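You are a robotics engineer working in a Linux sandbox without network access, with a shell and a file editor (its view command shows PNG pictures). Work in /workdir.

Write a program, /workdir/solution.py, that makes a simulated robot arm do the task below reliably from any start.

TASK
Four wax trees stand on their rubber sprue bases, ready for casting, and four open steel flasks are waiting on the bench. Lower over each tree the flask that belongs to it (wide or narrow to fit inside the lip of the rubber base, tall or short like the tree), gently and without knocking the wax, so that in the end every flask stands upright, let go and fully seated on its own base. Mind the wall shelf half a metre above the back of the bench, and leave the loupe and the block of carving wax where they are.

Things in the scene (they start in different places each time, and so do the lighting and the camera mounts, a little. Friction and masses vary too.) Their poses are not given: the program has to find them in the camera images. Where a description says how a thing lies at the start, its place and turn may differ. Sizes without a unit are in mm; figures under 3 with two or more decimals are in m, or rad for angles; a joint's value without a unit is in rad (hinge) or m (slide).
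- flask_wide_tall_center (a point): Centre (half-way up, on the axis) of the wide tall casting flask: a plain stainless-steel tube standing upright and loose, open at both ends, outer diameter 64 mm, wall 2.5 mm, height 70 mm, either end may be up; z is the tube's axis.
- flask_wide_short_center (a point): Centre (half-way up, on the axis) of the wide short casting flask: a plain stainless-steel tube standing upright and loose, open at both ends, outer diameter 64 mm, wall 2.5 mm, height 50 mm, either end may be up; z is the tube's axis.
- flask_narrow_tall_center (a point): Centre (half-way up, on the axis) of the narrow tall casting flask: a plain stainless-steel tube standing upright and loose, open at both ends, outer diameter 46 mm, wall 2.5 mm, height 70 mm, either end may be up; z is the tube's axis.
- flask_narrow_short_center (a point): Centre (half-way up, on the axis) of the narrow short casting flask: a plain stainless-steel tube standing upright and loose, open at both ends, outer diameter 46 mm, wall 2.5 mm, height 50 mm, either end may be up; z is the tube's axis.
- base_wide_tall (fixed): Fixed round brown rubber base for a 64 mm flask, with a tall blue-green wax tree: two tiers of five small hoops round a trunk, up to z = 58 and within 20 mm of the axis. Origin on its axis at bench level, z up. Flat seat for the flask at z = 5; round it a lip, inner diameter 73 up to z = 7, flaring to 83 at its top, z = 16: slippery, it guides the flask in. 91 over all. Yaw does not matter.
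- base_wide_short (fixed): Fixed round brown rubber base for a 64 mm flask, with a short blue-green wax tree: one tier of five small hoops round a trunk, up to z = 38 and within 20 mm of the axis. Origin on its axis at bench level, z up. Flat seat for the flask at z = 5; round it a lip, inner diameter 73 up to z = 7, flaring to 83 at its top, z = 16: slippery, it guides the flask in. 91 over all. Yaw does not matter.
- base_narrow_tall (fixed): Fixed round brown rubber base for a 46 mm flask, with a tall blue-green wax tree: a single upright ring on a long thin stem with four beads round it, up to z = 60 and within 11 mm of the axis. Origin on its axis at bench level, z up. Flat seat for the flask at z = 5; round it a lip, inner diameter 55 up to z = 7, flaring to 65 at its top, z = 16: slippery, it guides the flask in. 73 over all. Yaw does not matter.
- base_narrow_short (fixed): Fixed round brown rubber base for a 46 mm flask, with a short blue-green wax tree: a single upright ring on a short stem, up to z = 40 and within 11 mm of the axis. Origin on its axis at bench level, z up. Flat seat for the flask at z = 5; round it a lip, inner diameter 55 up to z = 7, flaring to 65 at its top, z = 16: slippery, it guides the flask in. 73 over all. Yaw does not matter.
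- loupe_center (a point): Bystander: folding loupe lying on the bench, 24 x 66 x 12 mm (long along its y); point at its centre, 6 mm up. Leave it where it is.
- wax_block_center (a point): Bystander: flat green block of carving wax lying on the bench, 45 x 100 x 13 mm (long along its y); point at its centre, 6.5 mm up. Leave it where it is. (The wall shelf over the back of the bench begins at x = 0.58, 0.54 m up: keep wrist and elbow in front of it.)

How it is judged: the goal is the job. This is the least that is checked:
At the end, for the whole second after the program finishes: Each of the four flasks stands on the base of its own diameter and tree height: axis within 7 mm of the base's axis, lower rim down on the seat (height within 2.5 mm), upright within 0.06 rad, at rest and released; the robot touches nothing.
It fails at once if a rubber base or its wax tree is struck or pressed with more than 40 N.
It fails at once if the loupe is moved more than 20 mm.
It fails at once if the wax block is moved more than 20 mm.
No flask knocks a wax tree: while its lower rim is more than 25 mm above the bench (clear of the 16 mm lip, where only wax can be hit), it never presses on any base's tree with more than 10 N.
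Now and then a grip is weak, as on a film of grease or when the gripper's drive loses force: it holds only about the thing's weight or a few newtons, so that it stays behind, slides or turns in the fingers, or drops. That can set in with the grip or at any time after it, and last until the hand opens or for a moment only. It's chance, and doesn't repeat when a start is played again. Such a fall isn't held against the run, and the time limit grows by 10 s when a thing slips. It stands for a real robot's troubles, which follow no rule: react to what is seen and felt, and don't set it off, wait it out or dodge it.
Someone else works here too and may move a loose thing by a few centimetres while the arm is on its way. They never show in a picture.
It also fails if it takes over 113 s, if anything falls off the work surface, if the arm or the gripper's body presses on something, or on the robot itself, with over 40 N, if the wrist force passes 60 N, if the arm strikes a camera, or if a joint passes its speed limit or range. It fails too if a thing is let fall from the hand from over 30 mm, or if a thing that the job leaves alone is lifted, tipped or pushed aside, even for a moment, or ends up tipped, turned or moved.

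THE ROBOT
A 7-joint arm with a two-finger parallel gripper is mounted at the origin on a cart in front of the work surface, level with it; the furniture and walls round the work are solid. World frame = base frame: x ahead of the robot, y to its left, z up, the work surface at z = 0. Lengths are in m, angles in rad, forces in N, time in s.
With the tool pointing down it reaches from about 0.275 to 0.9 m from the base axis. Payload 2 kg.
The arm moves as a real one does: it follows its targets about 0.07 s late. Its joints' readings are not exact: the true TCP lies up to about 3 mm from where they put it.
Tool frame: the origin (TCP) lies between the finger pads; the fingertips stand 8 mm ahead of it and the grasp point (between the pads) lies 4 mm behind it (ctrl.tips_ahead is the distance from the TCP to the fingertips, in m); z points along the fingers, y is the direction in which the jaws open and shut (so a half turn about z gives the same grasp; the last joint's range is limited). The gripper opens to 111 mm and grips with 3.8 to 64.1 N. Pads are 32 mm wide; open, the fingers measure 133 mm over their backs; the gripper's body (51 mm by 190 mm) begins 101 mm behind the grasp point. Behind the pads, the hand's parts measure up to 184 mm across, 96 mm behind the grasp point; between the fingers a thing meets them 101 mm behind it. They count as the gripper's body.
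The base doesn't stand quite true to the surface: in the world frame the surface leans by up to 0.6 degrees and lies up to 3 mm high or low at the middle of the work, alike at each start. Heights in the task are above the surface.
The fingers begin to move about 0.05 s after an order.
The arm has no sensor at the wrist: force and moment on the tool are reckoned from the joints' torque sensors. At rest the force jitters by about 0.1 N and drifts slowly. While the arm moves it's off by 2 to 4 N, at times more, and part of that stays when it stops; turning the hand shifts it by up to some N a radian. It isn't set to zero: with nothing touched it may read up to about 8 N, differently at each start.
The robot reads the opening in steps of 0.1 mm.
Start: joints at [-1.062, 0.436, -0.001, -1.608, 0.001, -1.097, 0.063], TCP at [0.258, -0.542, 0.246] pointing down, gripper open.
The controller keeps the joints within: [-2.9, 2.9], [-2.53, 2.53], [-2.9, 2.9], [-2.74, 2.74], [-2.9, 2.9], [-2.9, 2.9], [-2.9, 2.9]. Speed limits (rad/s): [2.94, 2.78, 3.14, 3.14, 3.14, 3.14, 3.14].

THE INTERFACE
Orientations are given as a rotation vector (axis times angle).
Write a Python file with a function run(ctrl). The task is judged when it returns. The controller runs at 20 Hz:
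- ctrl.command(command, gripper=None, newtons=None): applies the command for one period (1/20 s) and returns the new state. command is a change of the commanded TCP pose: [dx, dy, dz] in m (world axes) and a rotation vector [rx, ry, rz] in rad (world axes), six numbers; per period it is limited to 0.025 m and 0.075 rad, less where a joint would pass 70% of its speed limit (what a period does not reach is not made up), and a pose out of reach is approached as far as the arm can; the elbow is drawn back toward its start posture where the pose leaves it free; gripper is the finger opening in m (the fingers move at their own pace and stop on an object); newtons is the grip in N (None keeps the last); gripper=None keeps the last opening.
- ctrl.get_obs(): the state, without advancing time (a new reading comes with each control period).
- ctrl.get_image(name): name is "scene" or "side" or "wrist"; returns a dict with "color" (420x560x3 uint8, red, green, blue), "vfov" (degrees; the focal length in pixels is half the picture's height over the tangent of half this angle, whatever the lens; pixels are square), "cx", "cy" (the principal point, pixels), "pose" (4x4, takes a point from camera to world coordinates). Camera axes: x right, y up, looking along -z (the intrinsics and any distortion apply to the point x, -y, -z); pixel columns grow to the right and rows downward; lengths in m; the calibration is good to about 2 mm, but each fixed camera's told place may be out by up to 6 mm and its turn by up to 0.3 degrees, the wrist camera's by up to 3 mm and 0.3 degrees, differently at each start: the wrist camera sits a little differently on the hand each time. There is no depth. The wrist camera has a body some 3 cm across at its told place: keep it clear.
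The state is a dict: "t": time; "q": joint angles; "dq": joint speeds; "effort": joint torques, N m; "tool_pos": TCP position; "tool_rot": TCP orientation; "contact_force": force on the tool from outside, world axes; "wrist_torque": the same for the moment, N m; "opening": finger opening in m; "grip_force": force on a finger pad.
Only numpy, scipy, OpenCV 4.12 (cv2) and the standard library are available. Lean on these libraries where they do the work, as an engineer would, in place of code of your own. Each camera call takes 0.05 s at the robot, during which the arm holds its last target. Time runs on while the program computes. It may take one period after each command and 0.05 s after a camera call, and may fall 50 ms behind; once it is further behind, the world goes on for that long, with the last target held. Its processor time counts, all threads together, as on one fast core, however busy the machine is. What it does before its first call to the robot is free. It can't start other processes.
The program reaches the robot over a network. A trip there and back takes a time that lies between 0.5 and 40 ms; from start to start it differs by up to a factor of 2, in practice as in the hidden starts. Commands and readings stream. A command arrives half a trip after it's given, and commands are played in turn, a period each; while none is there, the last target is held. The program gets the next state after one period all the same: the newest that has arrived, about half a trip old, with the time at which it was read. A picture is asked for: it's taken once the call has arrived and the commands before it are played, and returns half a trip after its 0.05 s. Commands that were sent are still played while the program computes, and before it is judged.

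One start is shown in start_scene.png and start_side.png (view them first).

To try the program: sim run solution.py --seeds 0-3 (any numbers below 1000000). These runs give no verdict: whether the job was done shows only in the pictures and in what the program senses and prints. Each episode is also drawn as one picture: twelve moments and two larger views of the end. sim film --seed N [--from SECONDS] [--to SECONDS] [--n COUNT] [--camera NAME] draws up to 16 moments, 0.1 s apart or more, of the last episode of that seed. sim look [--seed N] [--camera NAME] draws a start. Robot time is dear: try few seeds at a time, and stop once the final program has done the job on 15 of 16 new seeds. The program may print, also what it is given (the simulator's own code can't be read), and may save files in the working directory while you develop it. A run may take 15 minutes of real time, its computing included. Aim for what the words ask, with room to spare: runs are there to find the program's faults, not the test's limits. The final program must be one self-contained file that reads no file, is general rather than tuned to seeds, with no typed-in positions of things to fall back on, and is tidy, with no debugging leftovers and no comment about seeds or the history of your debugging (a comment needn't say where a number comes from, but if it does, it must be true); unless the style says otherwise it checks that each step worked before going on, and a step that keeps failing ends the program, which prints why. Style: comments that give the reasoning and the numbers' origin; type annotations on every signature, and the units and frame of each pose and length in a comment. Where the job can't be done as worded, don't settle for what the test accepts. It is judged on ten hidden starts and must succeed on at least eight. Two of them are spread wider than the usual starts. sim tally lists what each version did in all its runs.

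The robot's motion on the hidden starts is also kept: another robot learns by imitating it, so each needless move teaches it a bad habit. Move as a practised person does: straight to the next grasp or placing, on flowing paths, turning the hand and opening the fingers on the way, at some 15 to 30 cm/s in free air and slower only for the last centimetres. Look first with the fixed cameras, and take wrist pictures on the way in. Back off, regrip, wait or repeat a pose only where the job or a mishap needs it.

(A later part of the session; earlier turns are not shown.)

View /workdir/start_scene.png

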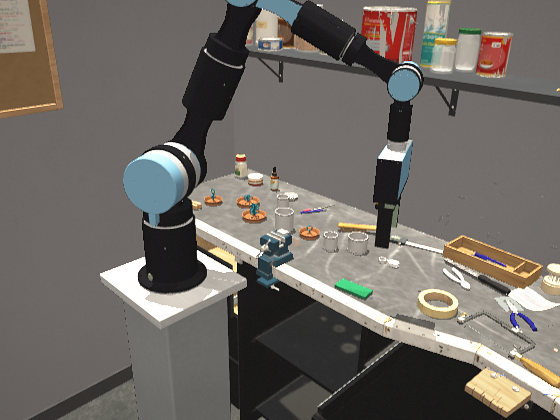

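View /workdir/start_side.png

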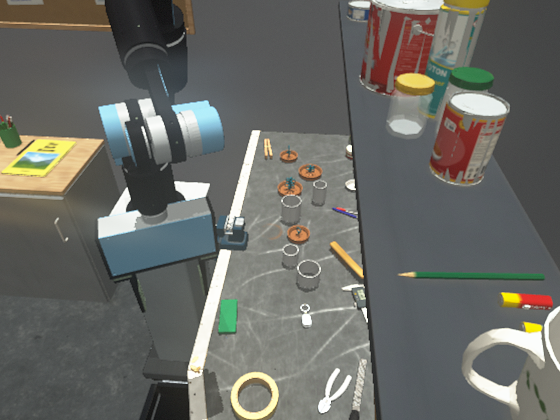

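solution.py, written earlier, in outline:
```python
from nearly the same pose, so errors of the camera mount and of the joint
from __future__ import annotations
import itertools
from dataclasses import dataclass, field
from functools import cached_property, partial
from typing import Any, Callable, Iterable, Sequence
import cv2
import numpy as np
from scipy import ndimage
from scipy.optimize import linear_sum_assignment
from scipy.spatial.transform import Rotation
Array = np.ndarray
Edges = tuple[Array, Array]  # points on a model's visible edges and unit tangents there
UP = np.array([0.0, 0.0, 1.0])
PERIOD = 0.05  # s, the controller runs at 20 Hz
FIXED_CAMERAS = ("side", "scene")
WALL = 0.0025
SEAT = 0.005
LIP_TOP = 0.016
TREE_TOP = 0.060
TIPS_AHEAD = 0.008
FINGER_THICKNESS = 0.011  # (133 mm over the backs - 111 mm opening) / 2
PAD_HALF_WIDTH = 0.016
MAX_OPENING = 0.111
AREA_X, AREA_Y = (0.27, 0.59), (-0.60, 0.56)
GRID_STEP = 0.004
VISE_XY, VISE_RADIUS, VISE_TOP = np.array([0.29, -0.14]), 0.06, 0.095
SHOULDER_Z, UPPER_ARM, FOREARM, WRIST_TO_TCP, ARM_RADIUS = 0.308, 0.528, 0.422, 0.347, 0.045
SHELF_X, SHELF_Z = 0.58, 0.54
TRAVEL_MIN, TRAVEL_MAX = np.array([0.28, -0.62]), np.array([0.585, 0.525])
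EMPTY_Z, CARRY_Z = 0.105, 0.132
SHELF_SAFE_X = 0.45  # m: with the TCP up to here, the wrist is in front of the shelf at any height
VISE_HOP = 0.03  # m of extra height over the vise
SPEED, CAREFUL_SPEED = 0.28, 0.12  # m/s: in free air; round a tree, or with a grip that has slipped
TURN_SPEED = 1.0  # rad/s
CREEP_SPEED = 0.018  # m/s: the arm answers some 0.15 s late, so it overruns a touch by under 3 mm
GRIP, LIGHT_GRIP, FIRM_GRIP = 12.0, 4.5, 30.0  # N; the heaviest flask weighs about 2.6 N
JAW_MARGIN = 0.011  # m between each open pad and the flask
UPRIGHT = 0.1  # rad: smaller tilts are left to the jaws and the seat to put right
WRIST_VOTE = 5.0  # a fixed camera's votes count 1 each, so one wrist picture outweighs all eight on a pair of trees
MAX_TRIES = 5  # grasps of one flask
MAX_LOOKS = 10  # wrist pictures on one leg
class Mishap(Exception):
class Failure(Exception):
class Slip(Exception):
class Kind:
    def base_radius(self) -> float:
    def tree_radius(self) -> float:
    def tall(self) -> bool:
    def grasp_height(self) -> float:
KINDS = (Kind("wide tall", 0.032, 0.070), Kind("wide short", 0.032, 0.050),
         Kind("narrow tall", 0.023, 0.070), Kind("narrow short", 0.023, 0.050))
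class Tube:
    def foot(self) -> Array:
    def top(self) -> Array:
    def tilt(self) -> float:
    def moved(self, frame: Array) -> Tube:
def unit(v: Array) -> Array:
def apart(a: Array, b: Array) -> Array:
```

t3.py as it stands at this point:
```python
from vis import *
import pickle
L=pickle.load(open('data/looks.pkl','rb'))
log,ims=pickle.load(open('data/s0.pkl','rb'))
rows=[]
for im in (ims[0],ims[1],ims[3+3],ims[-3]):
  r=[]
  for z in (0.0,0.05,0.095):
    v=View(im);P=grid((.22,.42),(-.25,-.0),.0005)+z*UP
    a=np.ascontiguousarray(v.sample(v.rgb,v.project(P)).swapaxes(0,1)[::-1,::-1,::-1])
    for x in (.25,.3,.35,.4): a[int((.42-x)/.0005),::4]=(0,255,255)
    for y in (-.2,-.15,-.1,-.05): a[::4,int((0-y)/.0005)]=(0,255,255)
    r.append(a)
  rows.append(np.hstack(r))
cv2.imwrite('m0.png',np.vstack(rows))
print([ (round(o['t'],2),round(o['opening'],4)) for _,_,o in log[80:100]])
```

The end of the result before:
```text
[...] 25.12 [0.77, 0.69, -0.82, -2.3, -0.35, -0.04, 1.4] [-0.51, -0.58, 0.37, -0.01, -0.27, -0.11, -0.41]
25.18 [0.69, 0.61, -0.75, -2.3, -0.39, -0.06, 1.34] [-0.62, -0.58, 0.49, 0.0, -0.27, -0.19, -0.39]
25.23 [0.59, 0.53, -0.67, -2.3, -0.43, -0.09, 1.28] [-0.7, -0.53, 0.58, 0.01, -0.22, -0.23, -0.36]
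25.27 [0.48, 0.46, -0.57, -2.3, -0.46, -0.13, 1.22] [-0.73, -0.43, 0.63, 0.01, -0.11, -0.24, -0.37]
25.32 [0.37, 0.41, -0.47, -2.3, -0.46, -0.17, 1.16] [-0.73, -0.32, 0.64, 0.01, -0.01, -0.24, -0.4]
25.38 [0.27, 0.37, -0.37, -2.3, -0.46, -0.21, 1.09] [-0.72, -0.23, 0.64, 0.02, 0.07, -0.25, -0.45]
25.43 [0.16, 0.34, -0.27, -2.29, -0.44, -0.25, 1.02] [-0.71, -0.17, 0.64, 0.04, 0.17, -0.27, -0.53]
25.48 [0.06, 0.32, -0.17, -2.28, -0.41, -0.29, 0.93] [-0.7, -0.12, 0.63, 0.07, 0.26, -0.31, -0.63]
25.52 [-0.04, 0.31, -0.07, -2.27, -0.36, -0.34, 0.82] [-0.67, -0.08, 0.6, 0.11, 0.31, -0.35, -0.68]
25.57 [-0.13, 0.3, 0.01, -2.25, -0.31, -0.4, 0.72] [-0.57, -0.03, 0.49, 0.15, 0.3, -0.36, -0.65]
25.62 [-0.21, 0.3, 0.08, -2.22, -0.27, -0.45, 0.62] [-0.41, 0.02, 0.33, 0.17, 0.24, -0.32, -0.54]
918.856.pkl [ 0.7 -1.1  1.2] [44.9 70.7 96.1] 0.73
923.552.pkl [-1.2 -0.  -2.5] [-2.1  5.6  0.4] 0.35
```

```bash
cd /workdir && cat > t13.py <<'P'
import pickle,glob,sys,numpy as np
np.set_printoptions(precision=1,suppress=True,linewidth=200)
f=[g for g in sorted(glob.glob('data/r*.pkl')) if sys.argv[1] in g][-1]
log,ims=pickle.load(open(f,'rb'))
for c,g,o,dt in log:
    if float(sys.argv[2])<=o['t']<=float(sys.argv[3]): print(f"{o['t']:.2f}",c[:3]*20000,o['tool_pos']*1000,o['contact_force'],f"cmd {g*1000:.0f} open {o['opening']*1000:.1f} {o['grip_force']:.1f}")
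P
python3 t13.py 740.801 2.5 7.7; python3 - <<'P'
import pickle,glob,numpy as np
for f in sorted(glob.glob('/workdir/data/r*.pkl')):
    log,ims=pickle.load(open(f,'rb'));segs=[];cur=[]
    for c,g,o,dt in log:
        if o['grip_force']>1.5: cur.append(o)
        elif cur: segs.append(cur);cur=[]
    for s in segs:
        op=np.array([o['opening'] for o in s])*1000;n=64 if op[0]>55 else 46
        w=np.where(op<n-.8)[0]
        if len(w) and op[w[0]]>n-4: print(f[-11:],n,f"t0 {s[0]['t']:.2f} weak from +{s[w[0]]['t']-s[0]['t']:.2f} to +{s[w[-1]]['t']-s[0]['t']:.2f} of {s[-1]['t']-s[0]['t']:.2f} z {s[w[0]]['tool_pos'][2]:.3f} min {op.min():.1f} grip {s[w[0]]['grip_force']:.1f} {s[w[len(w)//2]]['grip_force']:.1f}")
P
```

```text
2.54 [  0.    0.  -36.4] [ 507.4 -347.4   35.4] [-1.5 -2.5  0.2] cmd 86 open 86.0 0.0
2.59 [  0.    0.  -11.6] [ 507.6 -347.1   33.2] [-1.5 -2.7 -0.2] cmd 86 open 86.0 0.0
2.64 [ 0.   0.  -0.8] [ 507.6 -346.9   32.7] [-1.4 -2.9  0. ] cmd 86 open 86.0 0.0
2.69 [0. 0. 0.] [ 507.7 -346.9   33. ] [-1.7 -2.7 -0. ] cmd 52 open 86.0 0.0
2.74 [0. 0. 0.] [ 508.  -347.    33.7] [-1.4 -3.1  0.4] cmd 52 open 79.7 0.0
2.79 [0. 0. 0.] [ 508.4 -347.3   34.5] [-1.1 -3.   0.4] cmd 52 open 68.1 0.0
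2.84 [0. 0. 0.] [ 508.8 -347.5   35. ] [-0.8 -2.9 -1.3] cmd 52 open 64.4 12.0
2.94 [0. 0. 3.] [ 509.  -347.6   35.3] [-0.9 -2.9 -1.5] cmd 52 open 64.4 12.0
2.99 [ 0.   0.  20.7] [ 509.2 -347.5   35.4] [-1.  -3.2 -0.5] cmd 52 open 63.9 11.6
3.04 [ 0.   0.  53.4] [ 509.4 -347.6   35.9] [-0.6 -3.4 -0.9] cmd 52 open 62.3 12.2
3.09 [  8.6  -9.1 -51.1] [ 509.1 -347.5   37. ] [-1.1 -2.9 -0.6] cmd 52 open 62.3 18.8
3.14 [0. 0. 0.] [ 509.6 -348.    37.6] [-0.8 -3.3 -0.8] cmd 52 open 62.3 18.8
3.19 [0. 0. 0.] [ 509.8 -348.4   37.7] [-1.2 -3.3 -1. ] cmd 52 open 62.3 18.8
3.24 [0. 0. 0.] [ 509.8 -348.4   37.5] [-1.  -3.2 -1. ] cmd 52 open 62.3 18.8
3.34 [-3.2  0.6 -3.3] [ 509.6 -348.1   37. ] [-0.7 -3.4 -0.9] cmd 52 open 62.3 4.5
3.39 [-14.4   2.5 -14.7] [ 509.6 -348.    36.6] [-0.7 -3.  -0.5] cmd 52 open 62.3 4.5
3.44 [-14.4   2.5 -18. ] [ 509.7 -348.1   36.3] [-0.1 -3.3  1.1] cmd 52 open 62.3 4.5
3.49 [ -3.2   0.6 -18. ] [ 509.6 -348.4   35.7] [-0.1 -2.8  1.7] cmd 52 open 62.5 4.5
3.54 [  0.   0. -18.] [ 509.1 -348.5   34.9] [-0.3 -3.   1.4] cmd 52 open 62.5 4.5
3.59 [  0.   0. -18.] [ 508.5 -348.4   33.7] [-0.3 -3.5  1.7] cmd 52 open 62.5 4.5
3.64 [  0.   0. -18.] [ 508.2 -348.2   32.5] [ 0.1 -3.5  1.9] cmd 52 open 62.3 4.5
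3.69 [  0.   0. -18.] [ 508.1 -348.1   31.3] [-0.1 -4.2  2. ] cmd 52 open 62.3 4.5
3.74 [  0.   0. -18.] [ 507.9 -348.    30.1] [ 0.3 -4.7  2.2] cmd 52 open 62.3 4.5
3.79 [  0.   0. -18.] [ 507.7 -347.9   29.1] [ 0.1 -4.5  2.2] cmd 52 open 62.3 4.5
3.84 [  0.    0.  -13.7] [ 507.6 -347.8   28.1] [-0.6 -4.9  2.5] cmd 52 open 62.3 4.5
3.89 [ 0.   0.  -2.4] [ 507.5 -347.7   27.3] [-0.8 -4.9  2.2] cmd 52 open 62.3 4.5
3.94 [0. 0. 0.] [ 507.2 -347.5   26.7] [-0.5 -5.   2.4] cmd 86 open 62.3 4.5
3.99 [0. 0. 0.] [ 507.  -347.2   26.6] [-0.5 -4.3  1.8] cmd 86 open 68.7 0.0
4.04 [0. 0. 0.] [ 507.  -347.1   26.6] [-0.6 -4.3  1.7] cmd 86 open 78.9 0.0
4.15 [ 5.7 -1.6  9.7] [ 507.4 -347.4   27. ] [-0.6 -4.3  1.6] cmd 86 open 85.3 0.0
4.20 [25.5 -7.  49.1] [ 507.9 -347.5   27.3] [-0.5 -4.4  1.1] cmd 86 open 85.8 0.0
4.25 [25.5 -7.  65.8] [ 508.2 -347.5   28.3] [-0.2 -4.2  0.7] cmd 86 open 85.9 0.0
4.30 [ 5.7 -1.6 33.5] [ 509.1 -347.8   30.6] [-0.1 -4.3  0.9] cmd 86 open 86.0 0.0
4.35 [0.  0.  2.6] [ 510.6 -348.3   33.2] [ 0.1 -3.8  1.8] cmd 86 open 86.0 0.0
4.40 [0. 0. 0.] [ 511.7 -348.9   35.1] [-0.  -3.7  2.4] cmd 52 open 86.0 0.0
4.45 [0. 0. 0.] [ 511.8 -349.    35.9] [-0.3 -3.8  1.7] cmd 52 open 79.7 0.0
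4.50 [0. 0. 0.] [ 511.5 -348.9   36. ] [-0.6 -3.7  1.3] cmd 52 open 68.1 0.0
4.55 [0. 0. 0.] [ 511.3 -348.8   36.1] [-0.4 -3.7  0.7] cmd 52 open 62.3 12.0
4.60 [0. 0. 0.] [ 511.2 -348.7   36.1] [-0.2 -3.9 -0.3] cmd 52 open 62.3 12.0
4.70 [0. 0. 3.] [ 511.  -348.6   36. ] [-0.5 -3.9  2.5] cmd 52 open 62.3 12.0
4.75 [ 0.   0.  20.8] [ 511.  -348.6   36.1] [-0.1 -4.2 -0.2] cmd 52 open 62.3 12.0
4.80 [ 0.   0.  53.5] [ 510.7 -348.4   36.2] [ 0.5 -3.9 -0.4] cmd 52 open 62.3 12.0
4.85 [ 0.   0.  96.4] [ 510.  -347.9   37.1] [ 0.6 -4.  -1.5] cmd 52 open 62.3 12.0
4.90 [  0.    0.  142.9] [ 509.2 -347.4   40. ] [ 0.1 -3.9 -2.4] cmd 52 open 62.3 12.0
4.95 [  0.    0.  186.1] [ 508.8 -347.2   45.7] [-0.  -3.6 -2.6] cmd 52 open 62.3 12.0
5.00 [  0.    0.  219.4] [ 508.8 -347.2   54.5] [-0.6 -4.1 -2.5] cmd 52 open 62.3 12.0
5.05 [  0.    0.  237.8] [ 509.2 -347.4   65.7] [-0.3 -3.8 -1.6] cmd 52 open 62.3 12.0
5.15 [ -1.9   0.8 238.5] [ 512.1 -349.5   87. ] [ 0.7 -4.4 -0.6] cmd 52 open 62.3 12.0
5.20 [-15.1   6.6 221.5] [ 511.9 -349.3   94.5] [ 0.4 -4.7 -1.8] cmd 52 open 62.3 12.0
5.25 [-41.1  18.1 189.3] [ 510.2 -348.1  103.2] [-0.3 -4.  -1.7] cmd 52 open 62.3 12.0
5.30 [-77.   33.9 146.7] [ 508.6 -347.3  112.6] [ 0.3 -3.5 -0.7] cmd 52 open 62.3 12.0
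5.35 [-118.6   52.3  100.2] [ 506.5 -346.6  121.4] [ 1.2 -4.2  0.3] cmd 52 open 62.3 12.0
5.40 [-161.1   71.    56.8] [ 502.3 -345.   128.2] [ 1.3 -4.5  0.8] cmd 52 open 62.3 12.0
5.45 [-199.5   87.9   22.9] [ 494.7 -341.7  132.2] [ 1.6 -4.2  1. ] cmd 52 open 62.3 12.0
5.50 [-229.4  101.1    3.9] [ 484.7 -337.3  133.8] [ 1.1 -3.9  0.4] cmd 52 open 62.3 12.0
5.55 [-247.4  109.     0. ] [ 473.  -332.1  133.8] [ 0.8 -4.2 -0.1] cmd 52 open 62.3 12.0
5.60 [-251.3  110.7    0. ] [ 460.2 -326.4  133.3] [ 0.6 -3.4 -1.7] cmd 52 open 62.3 12.0
5.65 [-240.8  106.1    0. ] [ 446.9 -320.5  132.9] [ 0.3 -3.2 -0.8] cmd 52 open 62.3 12.0
5.70 [-217.    95.6    0. ] [ 434.2 -314.9  132.9] [-0.1 -3.2 -1.3] cmd 52 open 62.3 12.0
5.75 [-182.6   80.5    0. ] [ 422.6 -309.8  133.2] [-1.2 -3.6 -2. ] cmd 52 open 62.3 12.0
5.80 [-141.8   62.5    0. ] [ 412.8 -305.5  133.7] [-1.7 -3.3 -1.8] cmd 52 open 62.3 12.0
5.85 [-99.1  43.7   0. ] [ 405.  -302.2  134.2] [-1.7 -3.9 -2.1] cmd 52 open 62.3 12.0
5.95 [-63.8  29.7  -1.7] [ 397.7 -299.   134.9] [-0.8 -3.9 -0.9] cmd 52 open 62.3 12.0
6.00 [-46.9  27.8 -11.8] [ 397.6 -298.9  134.4] [ 0.7 -4.5 -1. ] cmd 52 open 62.3 12.0
6.05 [-26.5  18.8 -30.1] [ 396.5 -298.   133.1] [ 0.7 -4.3 -1.6] cmd 52 open 62.3 12.0
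6.10 [ -4.5   3.6 -53.6] [ 394.6 -296.7  131.5] [-0.2 -3.2 -0.9] cmd 52 open 62.3 12.0
6.15 [  0.    0.  -78.2] [ 393.3 -296.   129.2] [-0.3 -3.8 -0.3] cmd 52 open 62.3 12.0
6.20 [  0.    0.  -99.7] [ 393.3 -295.9  125.9] [ 0.2 -3.6  0.2] cmd 52 open 62.3 12.0
6.25 [   0.     0.  -114.3] [ 393.8 -296.1  121.2] [ 0.3 -3.5  1.7] cmd 52 open 62.3 12.0
6.30 [   0.     0.  -119.8] [ 393.8 -296.1  115.2] [-0.5 -3.6  1.1] cmd 52 open 62.3 12.0
6.35 [   0.    0. -120.] [ 393.5 -295.9  108.5] [-0.5 -3.8 -0.1] cmd 52 open 62.3 12.0
6.40 [   0.    0. -120.] [ 392.9 -295.5  101.6] [ 0.3 -3.2 -0.4] cmd 52 open 62.3 12.0
6.45 [   0.    0. -120.] [ 392.4 -295.3   95. ] [ 0.1 -3.4 -0.5] cmd 52 open 62.3 12.0
6.50 [   0.    0. -120.] [ 392.2 -295.2   88.8] [-0.  -3.7 -0.3] cmd 52 open 62.3 12.0
6.55 [   0.    0. -120.] [ 392.2 -295.3   82.9] [ 0.1 -4.1  0.1] cmd 52 open 62.3 12.0
6.60 [   0.    0. -120.] [ 392.3 -295.4   77.1] [-0.3 -4.8 -0.5] cmd 52 open 62.3 12.0
6.65 [   0.     0.  -118.8] [ 392.5 -295.5   71.5] [ 0.4 -4.4 -0.6] cmd 52 open 62.3 12.0
6.70 [   0.     0.  -109.9] [ 392.6 -295.5   65.8] [ 0.  -3.7 -0.7] cmd 52 open 62.3 12.0
6.75 [  0.    0.  -92.3] [ 392.5 -295.5   60.2] [ 0.3 -3.3 -0.6] cmd 52 open 62.3 12.0
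6.80 [  0.    0.  -69.4] [ 392.3 -295.4   55.1] [ 0.3 -3.  -0.9] cmd 52 open 62.3 12.0
6.85 [  0.    0.  -51.9] [ 392.1 -295.2   51. ] [ 0.1 -3.5 -1.3] cmd 52 open 62.5 4.5
6.90 [  0.    0.  -39.6] [ 391.9 -295.1   48. ] [-0.1 -3.4 -1.6] cmd 52 open 62.5 4.5
6.95 [  0.   0. -25.] [ 392.  -295.2   46.1] [-0.5 -3.5 -1.2] cmd 52 open 62.5 4.5
7.00 [  0.    0.  -18.4] [ 392.2 -295.3   45. ] [-0.6 -3.4 -0.8] cmd 52 open 62.5 4.5
7.05 [  0.   0. -18.] [ 392.5 -295.5   44.5] [-0.8 -3.6 -0.8] cmd 52 open 62.5 4.5
7.10 [  0.   0. -18.] [ 392.8 -295.7   44.2] [-0.7 -3.8 -0.7] cmd 52 open 62.5 4.5
7.15 [  0.   0. -18.] [ 393.1 -295.9   43.7] [-0.6 -3.8 -0.6] cmd 52 open 62.5 4.5
7.20 [  0.   0. -18.] [ 393.2 -295.9   43. ] [-0.6 -3.8 -0.4] cmd 52 open 62.5 4.5
7.25 [  0.   0. -18.] [ 393.2 -295.9   42.1] [-0.7 -3.9 -0.7] cmd 52 open 62.5 4.5
7.30 [  0.   0. -18.] [ 393.1 -295.8   41. ] [-0.9 -3.8 -0.8] cmd 52 open 62.5 4.5
7.35 [  0.   0. -18.] [ 393.  -295.7   40. ] [-0.1 -2.8  9.6] cmd 52 open 62.5 4.5
7.40 [0. 0. 0.] [ 393.  -295.7   39.1] [-0.2 -2.9  9.3] cmd 86 open 62.5 4.5
7.45 [0. 0. 0.] [ 392.8 -295.7   38.5] [-0.1 -4.1  1. ] cmd 86 open 68.7 0.0
7.50 [0. 0. 0.] [ 392.6 -295.5   38.2] [-0.6 -3.7  0.8] cmd 86 open 79.1 0.0
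7.60 [0.  0.  3.7] [ 392.4 -295.5   38.2] [-0.5 -3.8  0.7] cmd 86 open 85.2 0.0
7.65 [ 0.   0.  24.6] [ 392.4 -295.4   38.2] [-0.5 -3.7  0.6] cmd 86 open 85.6 0.0
7.70 [ 0.  0. 62.] [ 392.  -295.2   38.4] [-0.5 -3.6 -0.3] cmd 86 open 85.9 0.0
941.713.pkl 64 t0 22.62 weak from +0.00 to +4.71 of 4.71 z 0.039 min 63.0 grip 12.0 12.0
954.358.pkl 46 t0 2.90 weak from +4.56 to +5.26 of 5.26 z 0.052 min 44.8 grip 4.4 4.5
954.358.pkl 46 t0 24.24 weak from +0.00 to +2.56 of 3.11 z 0.031 min 45.1 grip 12.0 12.0
971.994.pkl 46 t0 2.91 weak from +0.00 to +3.21 of 3.21 z 0.029 min 44.8 grip 12.0 12.0
971.994.pkl 64 t0 15.69 weak from +0.25 to +0.45 of 0.45 z 0.042 min 62.3 grip 12.0 12.0
971.994.pkl 64 t0 17.89 weak from +0.00 to +4.12 of 4.12 z 0.040 min 62.3 grip 12.0 12.0
972.952.pkl 46 t0 11.14 weak from +0.00 to +2.61 of 3.11 z 0.037 min 45.1 grip 12.0 12.0
972.952.pkl 64 t0 16.71 weak from +0.00 to +2.91 of 2.91 z 0.034 min 62.5 grip 12.0 12.0
400.915.pkl 64 t0 3.56 weak from +3.31 to +3.91 of 3.91 z 0.037 min 62.3 grip 4.3 4.5
400.915.pkl 46 t0 9.88 weak from +0.00 to +3.45 of 3.45 z 0.036 min 45.0 grip 12.0 12.0
409.707.pkl 46 t0 14.68 weak from +0.40 to +1.15 of 1.15 z 0.061 min 44.7 grip 12.7 4.5
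409.707.pkl 46 t0 17.93 weak from +0.00 to +4.55 of 4.55 z 0.040 min 44.8 grip 12.0 12.0
409.707.pkl 46 t0 24.59 weak from +0.00 to +3.00 of 3.00 z 0.031 min 45.0 grip 12.0 12.0
648.224.pkl 46 t0 22.98 weak from +0.05 to +1.15 of 1.15 z 0.032 min 44.8 grip 12.0 12.0
664.584.pkl 64 t0 11.97 weak from +0.00 to +0.90 of 0.90 z 0.035 min 63.2 grip 12.0 12.0
877.757.pkl 64 t0 8.33 weak from +0.00 to +3.66 of 3.66 z 0.039 min 62.3 grip 12.0 12.0
885.450.pkl 46 t0 2.76 weak from +0.00 to +4.15 of 4.15 z 0.035 min 44.8 grip 12.0 12.0
885.450.pkl 46 t0 9.72 weak from +0.20 to +4.90 of 4.90 z 0.043 min 44.8 grip 12.0 12.0
885.506.pkl 46 t0 8.46 weak from +0.00 to +2.01 of 2.61 z 0.034 min 45.1 grip 12.0 12.0
949.842.pkl 64 t0 2.56 weak from +0.15 to +0.60 of 0.60 z 0.043 min 62.2 grip 11.7 30.0
949.842.pkl 64 t0 3.76 weak from +0.00 to +3.96 of 3.96 z 0.043 min 62.3 grip 12.0 12.0
949.842.pkl 46 t0 10.88 weak from +0.00 to +3.01 of 3.01 z 0.036 min 44.8 grip 12.0 12.0
949.842.pkl 46 t0 15.93 weak from +0.00 to +2.86 of 2.86 z 0.044 min 44.8 grip 12.0 12.0
958.645.pkl 64 t0 15.23 weak from +0.00 to +2.31 of 2.91 z 0.043 min 63.2 grip 12.0 12.0
740.801.pkl 64 t0 2.84 weak from +0.20 to +1.10 of 1.10 z 0.036 min 62.3 grip 12.2 4.5
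740.801.pkl 64 t0 4.55 weak from +0.00 to +2.85 of 2.85 z 0.036 min 62.3 grip 12.0 12.0
758.045.pkl 64 t0 20.49 weak from +0.20 to +0.65 of 0.65 z 0.036 min 62.2 grip 18.4 26.1
758.045.pkl 64 t0 21.70 weak from +0.00 to +0.45 of 0.45 z 0.034 min 62.3 grip 12.0 6.5
758.045.pkl 64 t0 25.70 weak from +0.05 to +2.76 of 2.76 z 0.036 min 62.3 grip 12.0 12.0
759.734.pkl 64 t0 9.39 weak from +0.00 to +3.95 of 3.95 z 0.033 min 62.8 grip 12.0 12.0
759.734.pkl 64 t0 23.81 weak from +0.00 to +2.76 of 2.76 z 0.041 min 62.7 grip 12.0 12.0
799.675.pkl 46 t0 3.53 weak from +0.00 to +0.50 of 0.50 z 0.042 min 44.7 grip 12.0 12.0
799.675.pkl 46 t0 7.49 weak from +0.00 to +4.95 of 4.95 z 0.041 min 44.8 grip 12.0 12.0
906.931.pkl 64 t0 4.92 weak from +0.00 to +0.90 of 0.90 z 0.035 min 63.2 grip 12.0 12.0
918.856.pkl 46 t0 31.73 weak from +0.00 to +4.15 of 4.15 z 0.028 min 44.8 grip 11.8 11.8
923.552.pkl 64 t0 22.16 weak from +0.75 to +2.25 of 2.25 z 0.131 min 63.0 grip 11.1 12.0
923.552.pkl 64 t0 27.67 weak from +2.60 to +2.60 of 2.60 z 0.044 min 62.5 grip 4.5 4.5
923.552.pkl 46 t0 39.48 weak from +0.00 to +3.46 of 3.46 z 0.043 min 44.8 grip 12.0 12.0
```

```bash
cd /workdir && for a in "799.675 3.4 4.6" "758.045 20.4 22.7" "971.994 15.6 16.6" "409.707 14.6 16" "949.842 2.5 3.3"; do echo "== $a"; python3 t13.py $a; done
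```

```bash
cd /workdir && python3 - <<'P'
import pickle,glob,numpy as np,cv2
rows=[]
for tag,a,b in (("799.675",3.4,7),("758.045",20.4,24.5),("971.994",15.6,18),("409.707",14.6,18),("949.842",2.5,4.5),("740.801",2.7,5.2)):
    f=[g for g in sorted(glob.glob('data/r*.pkl')) if tag in g][-1]
    log,ims=pickle.load(open(f,'rb'));I=[]
    for i in ims:
        if i['name']=='wrist' and a<=i['before']['t']<=b:
            m=i['color'][130:320,160:400,::-1].copy();m=cv2.resize(m,None,fx=1.25,fy=1.25);cv2.putText(m,f"{tag[:3]} {i['before']['t']:.2f} z{i['before']['tool_pos'][2]*1000:.0f}",(5,15),0,.5,(0,255,255),1);I.append(m)
    I=I[:6]
    while len(I)<6: I.append(I[0]*0)
    rows.append(np.hstack(I))
cv2.imwrite('m0.png',np.vstack(rows))
P
```

View /workdir/m0.png

```text
== 799.675 3.4 4.6
3.43 [0. 0. 0.] [ 494.3 -213.4   40.2] [-2.4 -0.1  0.7] cmd 34 open 61.7 0.0
3.48 [0. 0. 0.] [ 494.9 -213.6   41.1] [-4.1 -5.   2.4] cmd 34 open 50.1 1.2
3.53 [0. 0. 0.] [ 495.3 -213.7   41.6] [-2.6 -0.9 -1. ] cmd 34 open 44.9 12.0
3.58 [0. 0. 0.] [ 495.5 -213.6   41.8] [-3.1 -0.6 -1.1] cmd 34 open 44.9 12.0
3.68 [0.  0.  3.1] [ 495.8 -213.7   42.1] [-3.1  0.2  0.1] cmd 34 open 44.8 12.7
3.73 [ 0.   0.  21.4] [ 496.  -213.6   42.3] [-3.5 -0.  -0.3] cmd 34 open 44.8 12.0
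3.78 [ 0.   0.  54.9] [ 496.  -213.6   42.6] [-3.  -0.4 -0.7] cmd 34 open 44.8 12.0
3.83 [ 0.   0.  98.4] [ 495.4 -213.4   43.8] [-2.9 -0.3 -1. ] cmd 34 open 44.8 12.0
3.88 [  0.    0.  144.9] [ 494.5 -213.1   47. ] [-2.7 -0.3 -2.1] cmd 34 open 44.8 12.0
3.93 [  0.    0.  186.8] [ 493.9 -212.9   52.9] [-2.8 -0.3 -1.7] cmd 34 open 44.8 12.0
3.98 [  0.    0.  217.6] [ 493.8 -212.8   61.6] [-3.3 -0.8 -1.6] cmd 34 open 44.8 12.0
4.03 [ -0.    0.2 232.1] [ 494.1 -213.    72.5] [-3.5 -0.5 -1. ] cmd 34 open 44.7 12.0
4.08 [ -0.3   6.4 228.2] [ 494.7 -213.2   84.8] [-3.3  0.   0.7] cmd 34 open 39.9 0.0
4.13 [ -15.1   -7.7 -311.1] [ 496.3 -213.8   96.6] [-3.8  0.1  6.2] cmd 34 open 36.1 0.0
4.18 [0. 0. 0.] [ 500.6 -215.7   99. ] [-1.5 -1.2  4.1] cmd 34 open 34.8 0.0
4.23 [0. 0. 0.] [ 500.5 -215.9   94.1] [-2.  -0.8  1.4] cmd 34 open 34.3 0.0
4.28 [0. 0. 0.] [ 496.7 -214.5   88.1] [-3.6 -1.2  0.8] cmd 34 open 34.0 0.0
4.33 [0. 0. 0.] [ 494.1 -213.4   83.8] [-3.9 -0.8  0.7] cmd 34 open 34.0 0.0
4.38 [0. 0. 0.] [ 493.1 -212.9   81.7] [-3.4 -0.9  1.2] cmd 34 open 34.0 0.0
4.43 [0. 0. 0.] [ 492.8 -212.7   81.3] [-3.7 -1.   1.5] cmd 34 open 34.0 0.0
4.48 [0. 0. 0.] [ 492.9 -212.8   81.7] [-3.6 -0.9  1.8] cmd 34 open 34.0 0.0
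4.53 [0. 0. 0.] [ 493.3 -213.    82.4] [-3.8 -0.9  1.4] cmd 68 open 34.0 0.0
4.58 [0. 0. 0.] [ 493.8 -213.2   83.2] [-3.8 -1.   1.1] cmd 68 open 40.3 0.0
== 758.045 20.4 22.7
20.44 [0. 0. 0.] [464.1 439.8  34.5] [ 0.7 -6.2  1.6] cmd 52 open 68.1 1.4
20.49 [0. 0. 0.] [464.4 440.3  35. ] [ 1.  -3.2 -1.3] cmd 52 open 64.7 12.0
20.59 [0. 0. 3.] [464.4 440.5  35.3] [ 1.4 -2.7 -1.5] cmd 52 open 64.7 12.0
20.64 [ 0.   0.  20.7] [464.4 440.5  35.3] [ 1.5 -2.9 -1.7] cmd 52 open 64.7 12.0
20.69 [ 0.   0.  53.4] [464.3 440.5  35.7] [ 1.3 -2.7 -0.3] cmd 52 open 62.5 18.4
20.74 [  4.5  -8.6 -55. ] [464.1 440.1  36.9] [ 0.7 -3.8 -0.8] cmd 52 open 62.3 25.0
20.79 [0. 0. 0.] [464.3 440.3  37.5] [ 1.1 -3.3 -0.9] cmd 52 open 62.2 26.0
20.84 [0. 0. 0.] [464.5 440.5  37.5] [ 1.5 -3.3 -1.2] cmd 52 open 62.2 26.1
20.89 [0. 0. 0.] [464.6 440.5  37.4] [ 1.3 -3.3 -1.4] cmd 52 open 62.2 26.1
20.99 [-3.  -3.4 -3.3] [464.6 440.5  37.2] [ 1.2 -3.3 -1.3] cmd 52 open 62.3 4.5
21.04 [-13.4 -15.1 -14.7] [464.7 440.6  37. ] [ 1.6 -3.2 -0.9] cmd 52 open 62.3 4.5
21.09 [-13.4 -15.1 -18. ] [464.6 440.5  36.4] [ 1.5 -3.7  4.9] cmd 52 open 62.3 4.5
21.14 [0. 0. 0.] [464.6 440.4  35.9] [ 1.9 -2.1  8.7] cmd 86 open 62.3 4.5
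21.19 [0. 0. 0.] [463.9 439.7  35.2] [ 1.  -3.3  1.2] cmd 86 open 68.7 0.0
21.24 [0. 0. 0.] [463.3 439.1  34.7] [ 1.3 -3.2  1.2] cmd 86 open 78.9 0.0
21.35 [5.3 7.2 1.1] [463.  438.8  34.3] [ 1.1 -3.1  1. ] cmd 86 open 85.3 0.0
21.40 [23.7 32.3  5.2] [463.  438.7  34.1] [ 0.9 -3.4  0.7] cmd 86 open 85.8 0.0
21.45 [23.7 32.3  5.2] [463.4 439.2  34.3] [ 0.9 -3.6  0.4] cmd 86 open 85.9 0.0
21.50 [5.3 7.2 1.1] [464.8 440.6  34.7] [ 1.3 -3.4  0.5] cmd 86 open 86.0 0.0
21.55 [0. 0. 0.] [466.1 442.   34.8] [ 1.2 -3.2 -0. ] cmd 52 open 86.0 0.0
21.60 [0. 0. 0.] [466.5 442.5  34.5] [ 1.3 -3.2 -0.1] cmd 52 open 79.7 0.0
21.65 [0. 0. 0.] [466.3 442.3  34.4] [ 0.9 -3.5 -0.3] cmd 52 open 68.1 0.0
21.70 [0. 0. 0.] [466.1 442.1  34.4] [ 0.  -3.8  0.5] cmd 52 open 62.3 12.0
21.75 [0. 0. 0.] [466.2 442.1  34.4] [ 1.  -3.6 -0.4] cmd 52 open 62.3 12.0
21.85 [0. 0. 3.] [466.2 442.1  34.4] [ 1.  -3.9  0.3] cmd 52 open 62.3 12.0
21.90 [ 0.   0.  20.7] [466.2 442.2  34.4] [ 1.5 -3.8 -0.5] cmd 52 open 62.3 7.1
21.95 [ 0.   0.  53.4] [465.9 442.1  34.8] [ 1.2 -3.4 -1.3] cmd 52 open 62.3 6.5
22.00 [ 0.   0.  96.2] [465.2 441.6  36.2] [ 1.3 -2.8 -2. ] cmd 52 open 62.3 6.4
22.05 [  0.    0.  142.8] [464.4 440.7  39.5] [ 0.7 -3.5 -2.9] cmd 52 open 62.3 6.4
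22.10 [  0.   0. 186.] [463.9 440.3  45.5] [ 1.  -3.6 -3.3] cmd 52 open 62.3 6.4
22.15 [  0.    0.  219.5] [464.  440.3  54.5] [ 0.6 -3.3 -2.2] cmd 52 open 62.3 6.4
22.20 [  0.    0.  238.2] [464.5 440.8  65.8] [ 1.  -3.3 -1. ] cmd 52 open 57.6 0.0
22.25 [ -24.8  -39.8 -334.2] [465.6 441.9  77.6] [-0.6 -3.5  5.1] cmd 52 open 53.9 0.0
22.30 [0. 0. 0.] [468.5 445.   80.2] [ 1.3 -1.5  2.7] cmd 52 open 52.7 0.0
22.35 [0. 0. 0.] [468.1 444.7  75.6] [ 0.9 -2.2 -0. ] cmd 52 open 52.2 0.0
22.40 [0. 0. 0.] [465.5 441.9  69.9] [-0.1 -3.2 -0.4] cmd 52 open 52.1 0.0
22.45 [0. 0. 0.] [463.8 440.1  65.7] [-0.  -3.5 -0.9] cmd 52 open 52.0 0.0
22.50 [0. 0. 0.] [463.2 439.5  63.6] [ 0.7 -2.8 -0.1] cmd 52 open 52.0 0.0
22.55 [0. 0. 0.] [463.1 439.3  62.9] [ 0.6 -2.9  0.6] cmd 52 open 52.0 0.0
22.60 [0. 0. 0.] [463.1 439.2  62.9] [ 0.7 -2.7  1.2] cmd 52 open 52.0 0.0
22.65 [0. 0. 0.] [463.2 439.3  62.9] [ 0.5 -3.   1. ] cmd 86 open 52.0 0.0
22.70 [0. 0. 0.] [463.4 439.4  63.2] [ 0.5 -3.1  1. ] cmd 86 open 58.3 0.0
== 971.994 15.6 16.6
15.64 [0. 0. 0.] [493.3 -55.4  39.5] [ 1.1 -2.3 -1.8] cmd 44 open 68.1 0.2
15.69 [0. 0. 0.] [493.6 -55.3  39.7] [ 1.9 -0.8 -4.3] cmd 44 open 64.4 12.0
15.79 [0.  0.  3.1] [493.7 -55.4  39.8] [ 2.4  0.  -4.2] cmd 44 open 64.4 12.0
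15.84 [ 0.   0.  21.2] [493.7 -55.4  39.8] [ 2.2  0.1 -4.6] cmd 44 open 64.4 12.0
15.89 [ 0.   0.  54.5] [493.5 -55.3  40.2] [ 2.5  0.2 -3.1] cmd 44 open 63.3 11.7
15.94 [ 0.   0.  97.8] [492.6 -55.1  41.7] [ 2.2  0.1 -5.4] cmd 44 open 62.3 12.0
15.99 [  0.    0.  144.3] [491.5 -54.9  45.1] [ 1.5  0.1 -5.9] cmd 44 open 62.3 12.0
16.04 [  0.    0.  186.6] [491.  -55.   51.2] [ 1.  -0.1 -5.5] cmd 44 open 62.3 12.0
16.09 [  0.    0.  218.2] [491.1 -55.3  59.9] [ 2.  -0.7 -5. ] cmd 44 open 62.3 12.0
16.14 [ -0.    0.  234.1] [491.4 -55.5  70.8] [ 2.3 -0.7 -5.3] cmd 44 open 62.3 12.0
16.19 [ -0.3   4.5 231.7] [492.  -55.5  83. ] [ 1.8  0.5 -1.9] cmd 44 open 56.7 0.0
16.24 [ -1.   15.  171.6] [492.9 -55.4  95.7] [ 2.   0.7 -0.6] cmd 44 open 48.4 0.0
16.29 [ -1.3  19.8 106.3] [494.1 -55.  106.9] [ 2.3  0.7 -0. ] cmd 44 open 45.5 0.0
16.34 [-1.  14.8 53.1] [495.3 -54.2 115.1] [2.7 0.  0.4] cmd 44 open 44.5 0.0
16.39 [-0.4  5.6 16.9] [495.8 -53.2 119.3] [ 2.4 -0.1 -0.2] cmd 44 open 44.2 0.0
16.44 [0. 0. 0.] [495.4 -52.4 120.2] [ 2.4  0.  -0.7] cmd 86 open 44.0 0.0
16.49 [0. 0. 0.] [494.8 -52.2 119.2] [ 2.4  0.2 -1. ] cmd 86 open 50.4 0.0
16.54 [0. 0. 0.] [494.2 -52.3 117.7] [ 2.3  0.4 -0.9] cmd 86 open 62.0 0.0
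16.59 [0. 0. 0.] [493.6 -52.4 116.2] [ 2.3  0.4 -1.1] cmd 86 open 75.3 0.0
== 409.707 14.6 16
14.62 [0. 0. 0.] [504.5 491.4  39.3] [-1.3 -2.6 -0.5] cmd 34 open 50.0 0.0
14.68 [0. 0. 0.] [504.7 491.6  39.9] [-2.1 -2.9 -2. ] cmd 34 open 45.9 12.0
14.78 [0.  0.  3.1] [504.7 491.8  40.3] [-1.2 -2.8 -2.4] cmd 34 open 45.9 12.0
14.82 [ 0.   0.  21.2] [504.7 491.9  40.3] [-1.2 -2.9 -2.6] cmd 34 open 45.9 12.0
14.88 [ 0.   0.  54.6] [504.6 491.9  40.6] [-0.8 -2.8 -3.1] cmd 34 open 45.9 12.0
14.93 [ 0.  0. 98.] [504.1 491.5  42. ] [-0.7 -2.6 -3.9] cmd 34 open 45.9 12.0
14.97 [  0.    0.  144.5] [503.6 490.9  45.5] [-0.9 -2.9 -4.7] cmd 34 open 45.9 12.0
15.03 [  0.    0.  186.7] [503.4 490.6  51.6] [-1.1 -2.4 -4.5] cmd 34 open 45.9 12.0
15.07 [  0.   0. 218.] [503.6 490.7  60.6] [-0.8 -1.6 -3.2] cmd 34 open 44.8 12.7
15.12 [ -18.4  -35.2 -309.2] [504.6 491.4  71. ] [-1.5 -2.9  3.1] cmd 34 open 44.7 30.0
15.18 [0. 0. 0.] [507.3 494.4  73.9] [ 0.2 -1.   1.3] cmd 34 open 44.7 30.0
15.22 [0. 0. 0.] [507.4 494.7  70.3] [ 0.1 -1.3 -0.9] cmd 34 open 44.7 30.0
15.28 [0. 0. 0.] [505.2 492.3  65.6] [-0.9 -2.  -2. ] cmd 34 open 44.7 30.0
15.38 [  0.    0.  -10.5] [503.1 489.9  59.7] [-1.  -2.7 -1.7] cmd 34 open 44.7 30.0
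15.43 [  0.    0.  -58.7] [502.9 489.7  58.7] [-1.3 -2.6 -1.1] cmd 34 open 44.8 4.5
15.47 [  0.    0.  -79.8] [503.4 490.2  57.6] [-1.1 -2.5 -0.3] cmd 34 open 44.8 4.5
15.53 [  0.    0.  -45.1] [503.9 490.9  55.2] [-1.2 -1.9 -0.6] cmd 34 open 44.8 4.5
15.57 [  0.    0.  -19.1] [503.8 490.9  52.2] [-1.4 -1.9 -0.6] cmd 34 open 44.8 4.5
15.62 [  0.   0. -18.] [503.2 490.3  49.6] [-1.2 -2.6 -1.3] cmd 34 open 44.8 4.5
15.68 [  0.   0. -18.] [502.8 490.   48.1] [-1.2 -2.7 -1.2] cmd 34 open 44.8 4.5
15.72 [  0.   0. -18.] [502.8 490.   47.3] [-1.2 -2.7 -0.9] cmd 34 open 44.8 4.5
15.78 [  0.   0. -18.] [503.1 490.3  47.1] [-1.7 -2.6  5.5] cmd 34 open 44.8 4.5
15.82 [0. 0. 0.] [503.5 490.5  47. ] [-2.4 -2.9  6.1] cmd 68 open 44.8 12.0
15.88 [0. 0. 0.] [503.8 490.7  47. ] [-1.3 -1.8  1.1] cmd 68 open 51.0 0.0
15.93 [0. 0. 0.] [503.9 490.8  46.9] [-1.5 -1.7  0.9] cmd 68 open 61.2 0.0
== 949.842 2.5 3.3
2.51 [0. 0. 0.] [ 402.9 -366.7   42.1] [ 2.   0.1 -1.8] cmd 52 open 68.1 0.0
2.56 [0. 0. 0.] [ 403.2 -367.    42.6] [ 2.7 -0.2 -4.9] cmd 52 open 64.2 12.0
2.66 [0.  0.  3.2] [ 403.4 -366.9   42.9] [ 2.3  0.1 -4.7] cmd 52 open 64.2 12.0
2.71 [ 0.   0.  21.5] [ 403.6 -367.    43. ] [ 2.5  0.2 -2.1] cmd 52 open 62.6 11.7
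2.76 [  6.9 -10.8  -1.5] [ 403.8 -367.    43.3] [ 2.2  0.4 -5.2] cmd 52 open 62.2 30.0
2.81 [0. 0. 0.] [ 403.9 -367.3   43.8] [ 2.2  0.5 -4.6] cmd 52 open 62.2 30.0
2.86 [0. 0. 0.] [ 404.2 -367.8   44.2] [ 2.4  0.5 -4.5] cmd 52 open 62.2 30.0
2.91 [0. 0. 0.] [ 404.3 -368.    44.3] [ 2.4  0.5 -4.5] cmd 52 open 62.2 30.0
3.01 [ 0.   0.  -3.3] [ 404.1 -367.7   44. ] [ 2.4  0.7 -4.7] cmd 52 open 62.3 4.5
3.06 [  0.    0.  -14.7] [ 404.  -367.5   43.7] [ 2.3  0.7 -4.8] cmd 52 open 62.3 4.5
3.11 [  0.   0. -18.] [ 403.9 -367.5   43.3] [2.  0.2 2.8] cmd 52 open 62.3 4.5
3.16 [0. 0. 0.] [ 403.9 -367.7   42.9] [2.3 2.5 7.5] cmd 86 open 62.5 4.5
3.21 [0. 0. 0.] [ 403.9 -367.7   42.2] [ 2.8  0.6 -1.4] cmd 86 open 68.7 0.0
3.26 [0. 0. 0.] [ 403.7 -367.5   41.7] [ 2.7  0.5 -1.9] cmd 86 open 79.1 0.0
```

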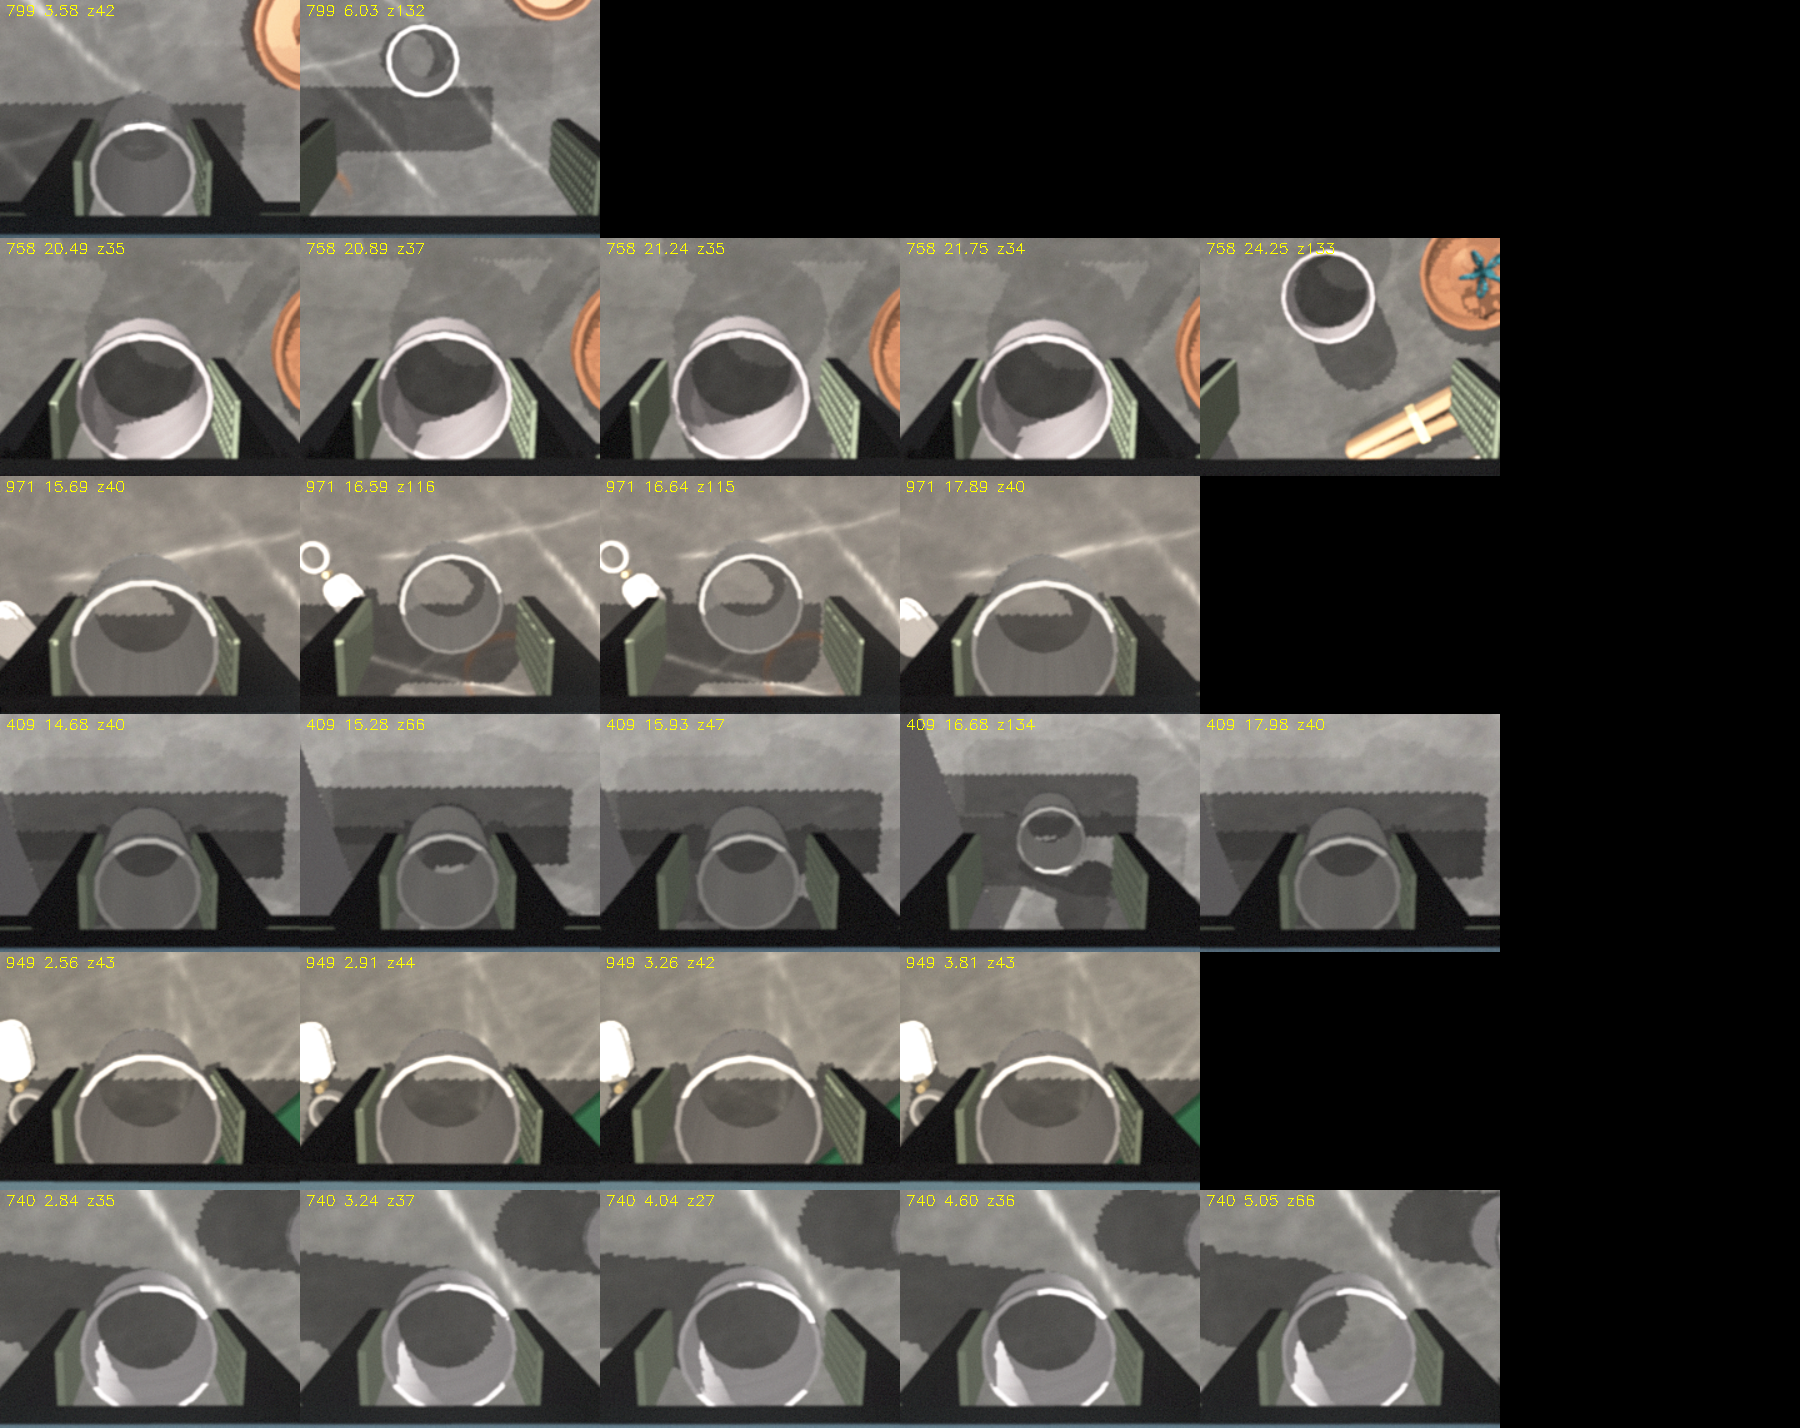

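```bash
cd /workdir && cat > t14.py <<'P'
from solution import *
import pickle
L=pickle.load(open('data/looks.pkl','rb'))
im=np.full((420,1400,3),255,np.uint8);P=[];G=[]
for s in range(40):
    b=Bench([View(L[n,s]) for n in ('side','scene')]);F=b.sites()
    pts=[(x.foot,x.width.base_radius) for x in b.bases]+[(F[k],k.radius) for k in KINDS]
    G.append(min(apart(p,q)-r-t for (p,r),(q,t) in itertools.combinations(pts,2)))
    for j,(p,r) in enumerate(pts):
        P.append((s,j,*p[:2]));cv2.circle(im,(int(700-p[1]*1000),int(650-p[0]*1000)),4,(0,0,255) if j<4 else (255,0,0),-1)
for x in np.arange(.25,.66,.05): cv2.line(im,(0,int(650-x*1000)),(1400,int(650-x*1000)),(200,200,200));cv2.putText(im,f'{x:.2f}',(0,int(650-x*1000)),0,.4,(0,0,0))
for y in np.arange(-.6,.61,.1): cv2.line(im,(int(700-y*1000),0),(int(700-y*1000),420),(200,200,200));cv2.putText(im,f'{y:.1f}',(int(700-y*1000),415),0,.4,(0,0,0))
cv2.imwrite('m0.png',im);print(np.round(np.sort(G),3))
P
python3 t14.py
```

View /workdir/m0.png

```text
[0.002 0.006 0.026 0.027 0.028 0.029 0.029 0.029 0.029 0.03  0.03  0.03
 0.031 0.031 0.031 0.032 0.032 0.033 0.033 0.034 0.034 0.034 0.034 0.035
 0.036 0.037 0.037 0.037 0.038 0.038 0.038 0.039 0.039 0.039 0.04  0.041
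 0.044 0.047 0.048 0.057]
```

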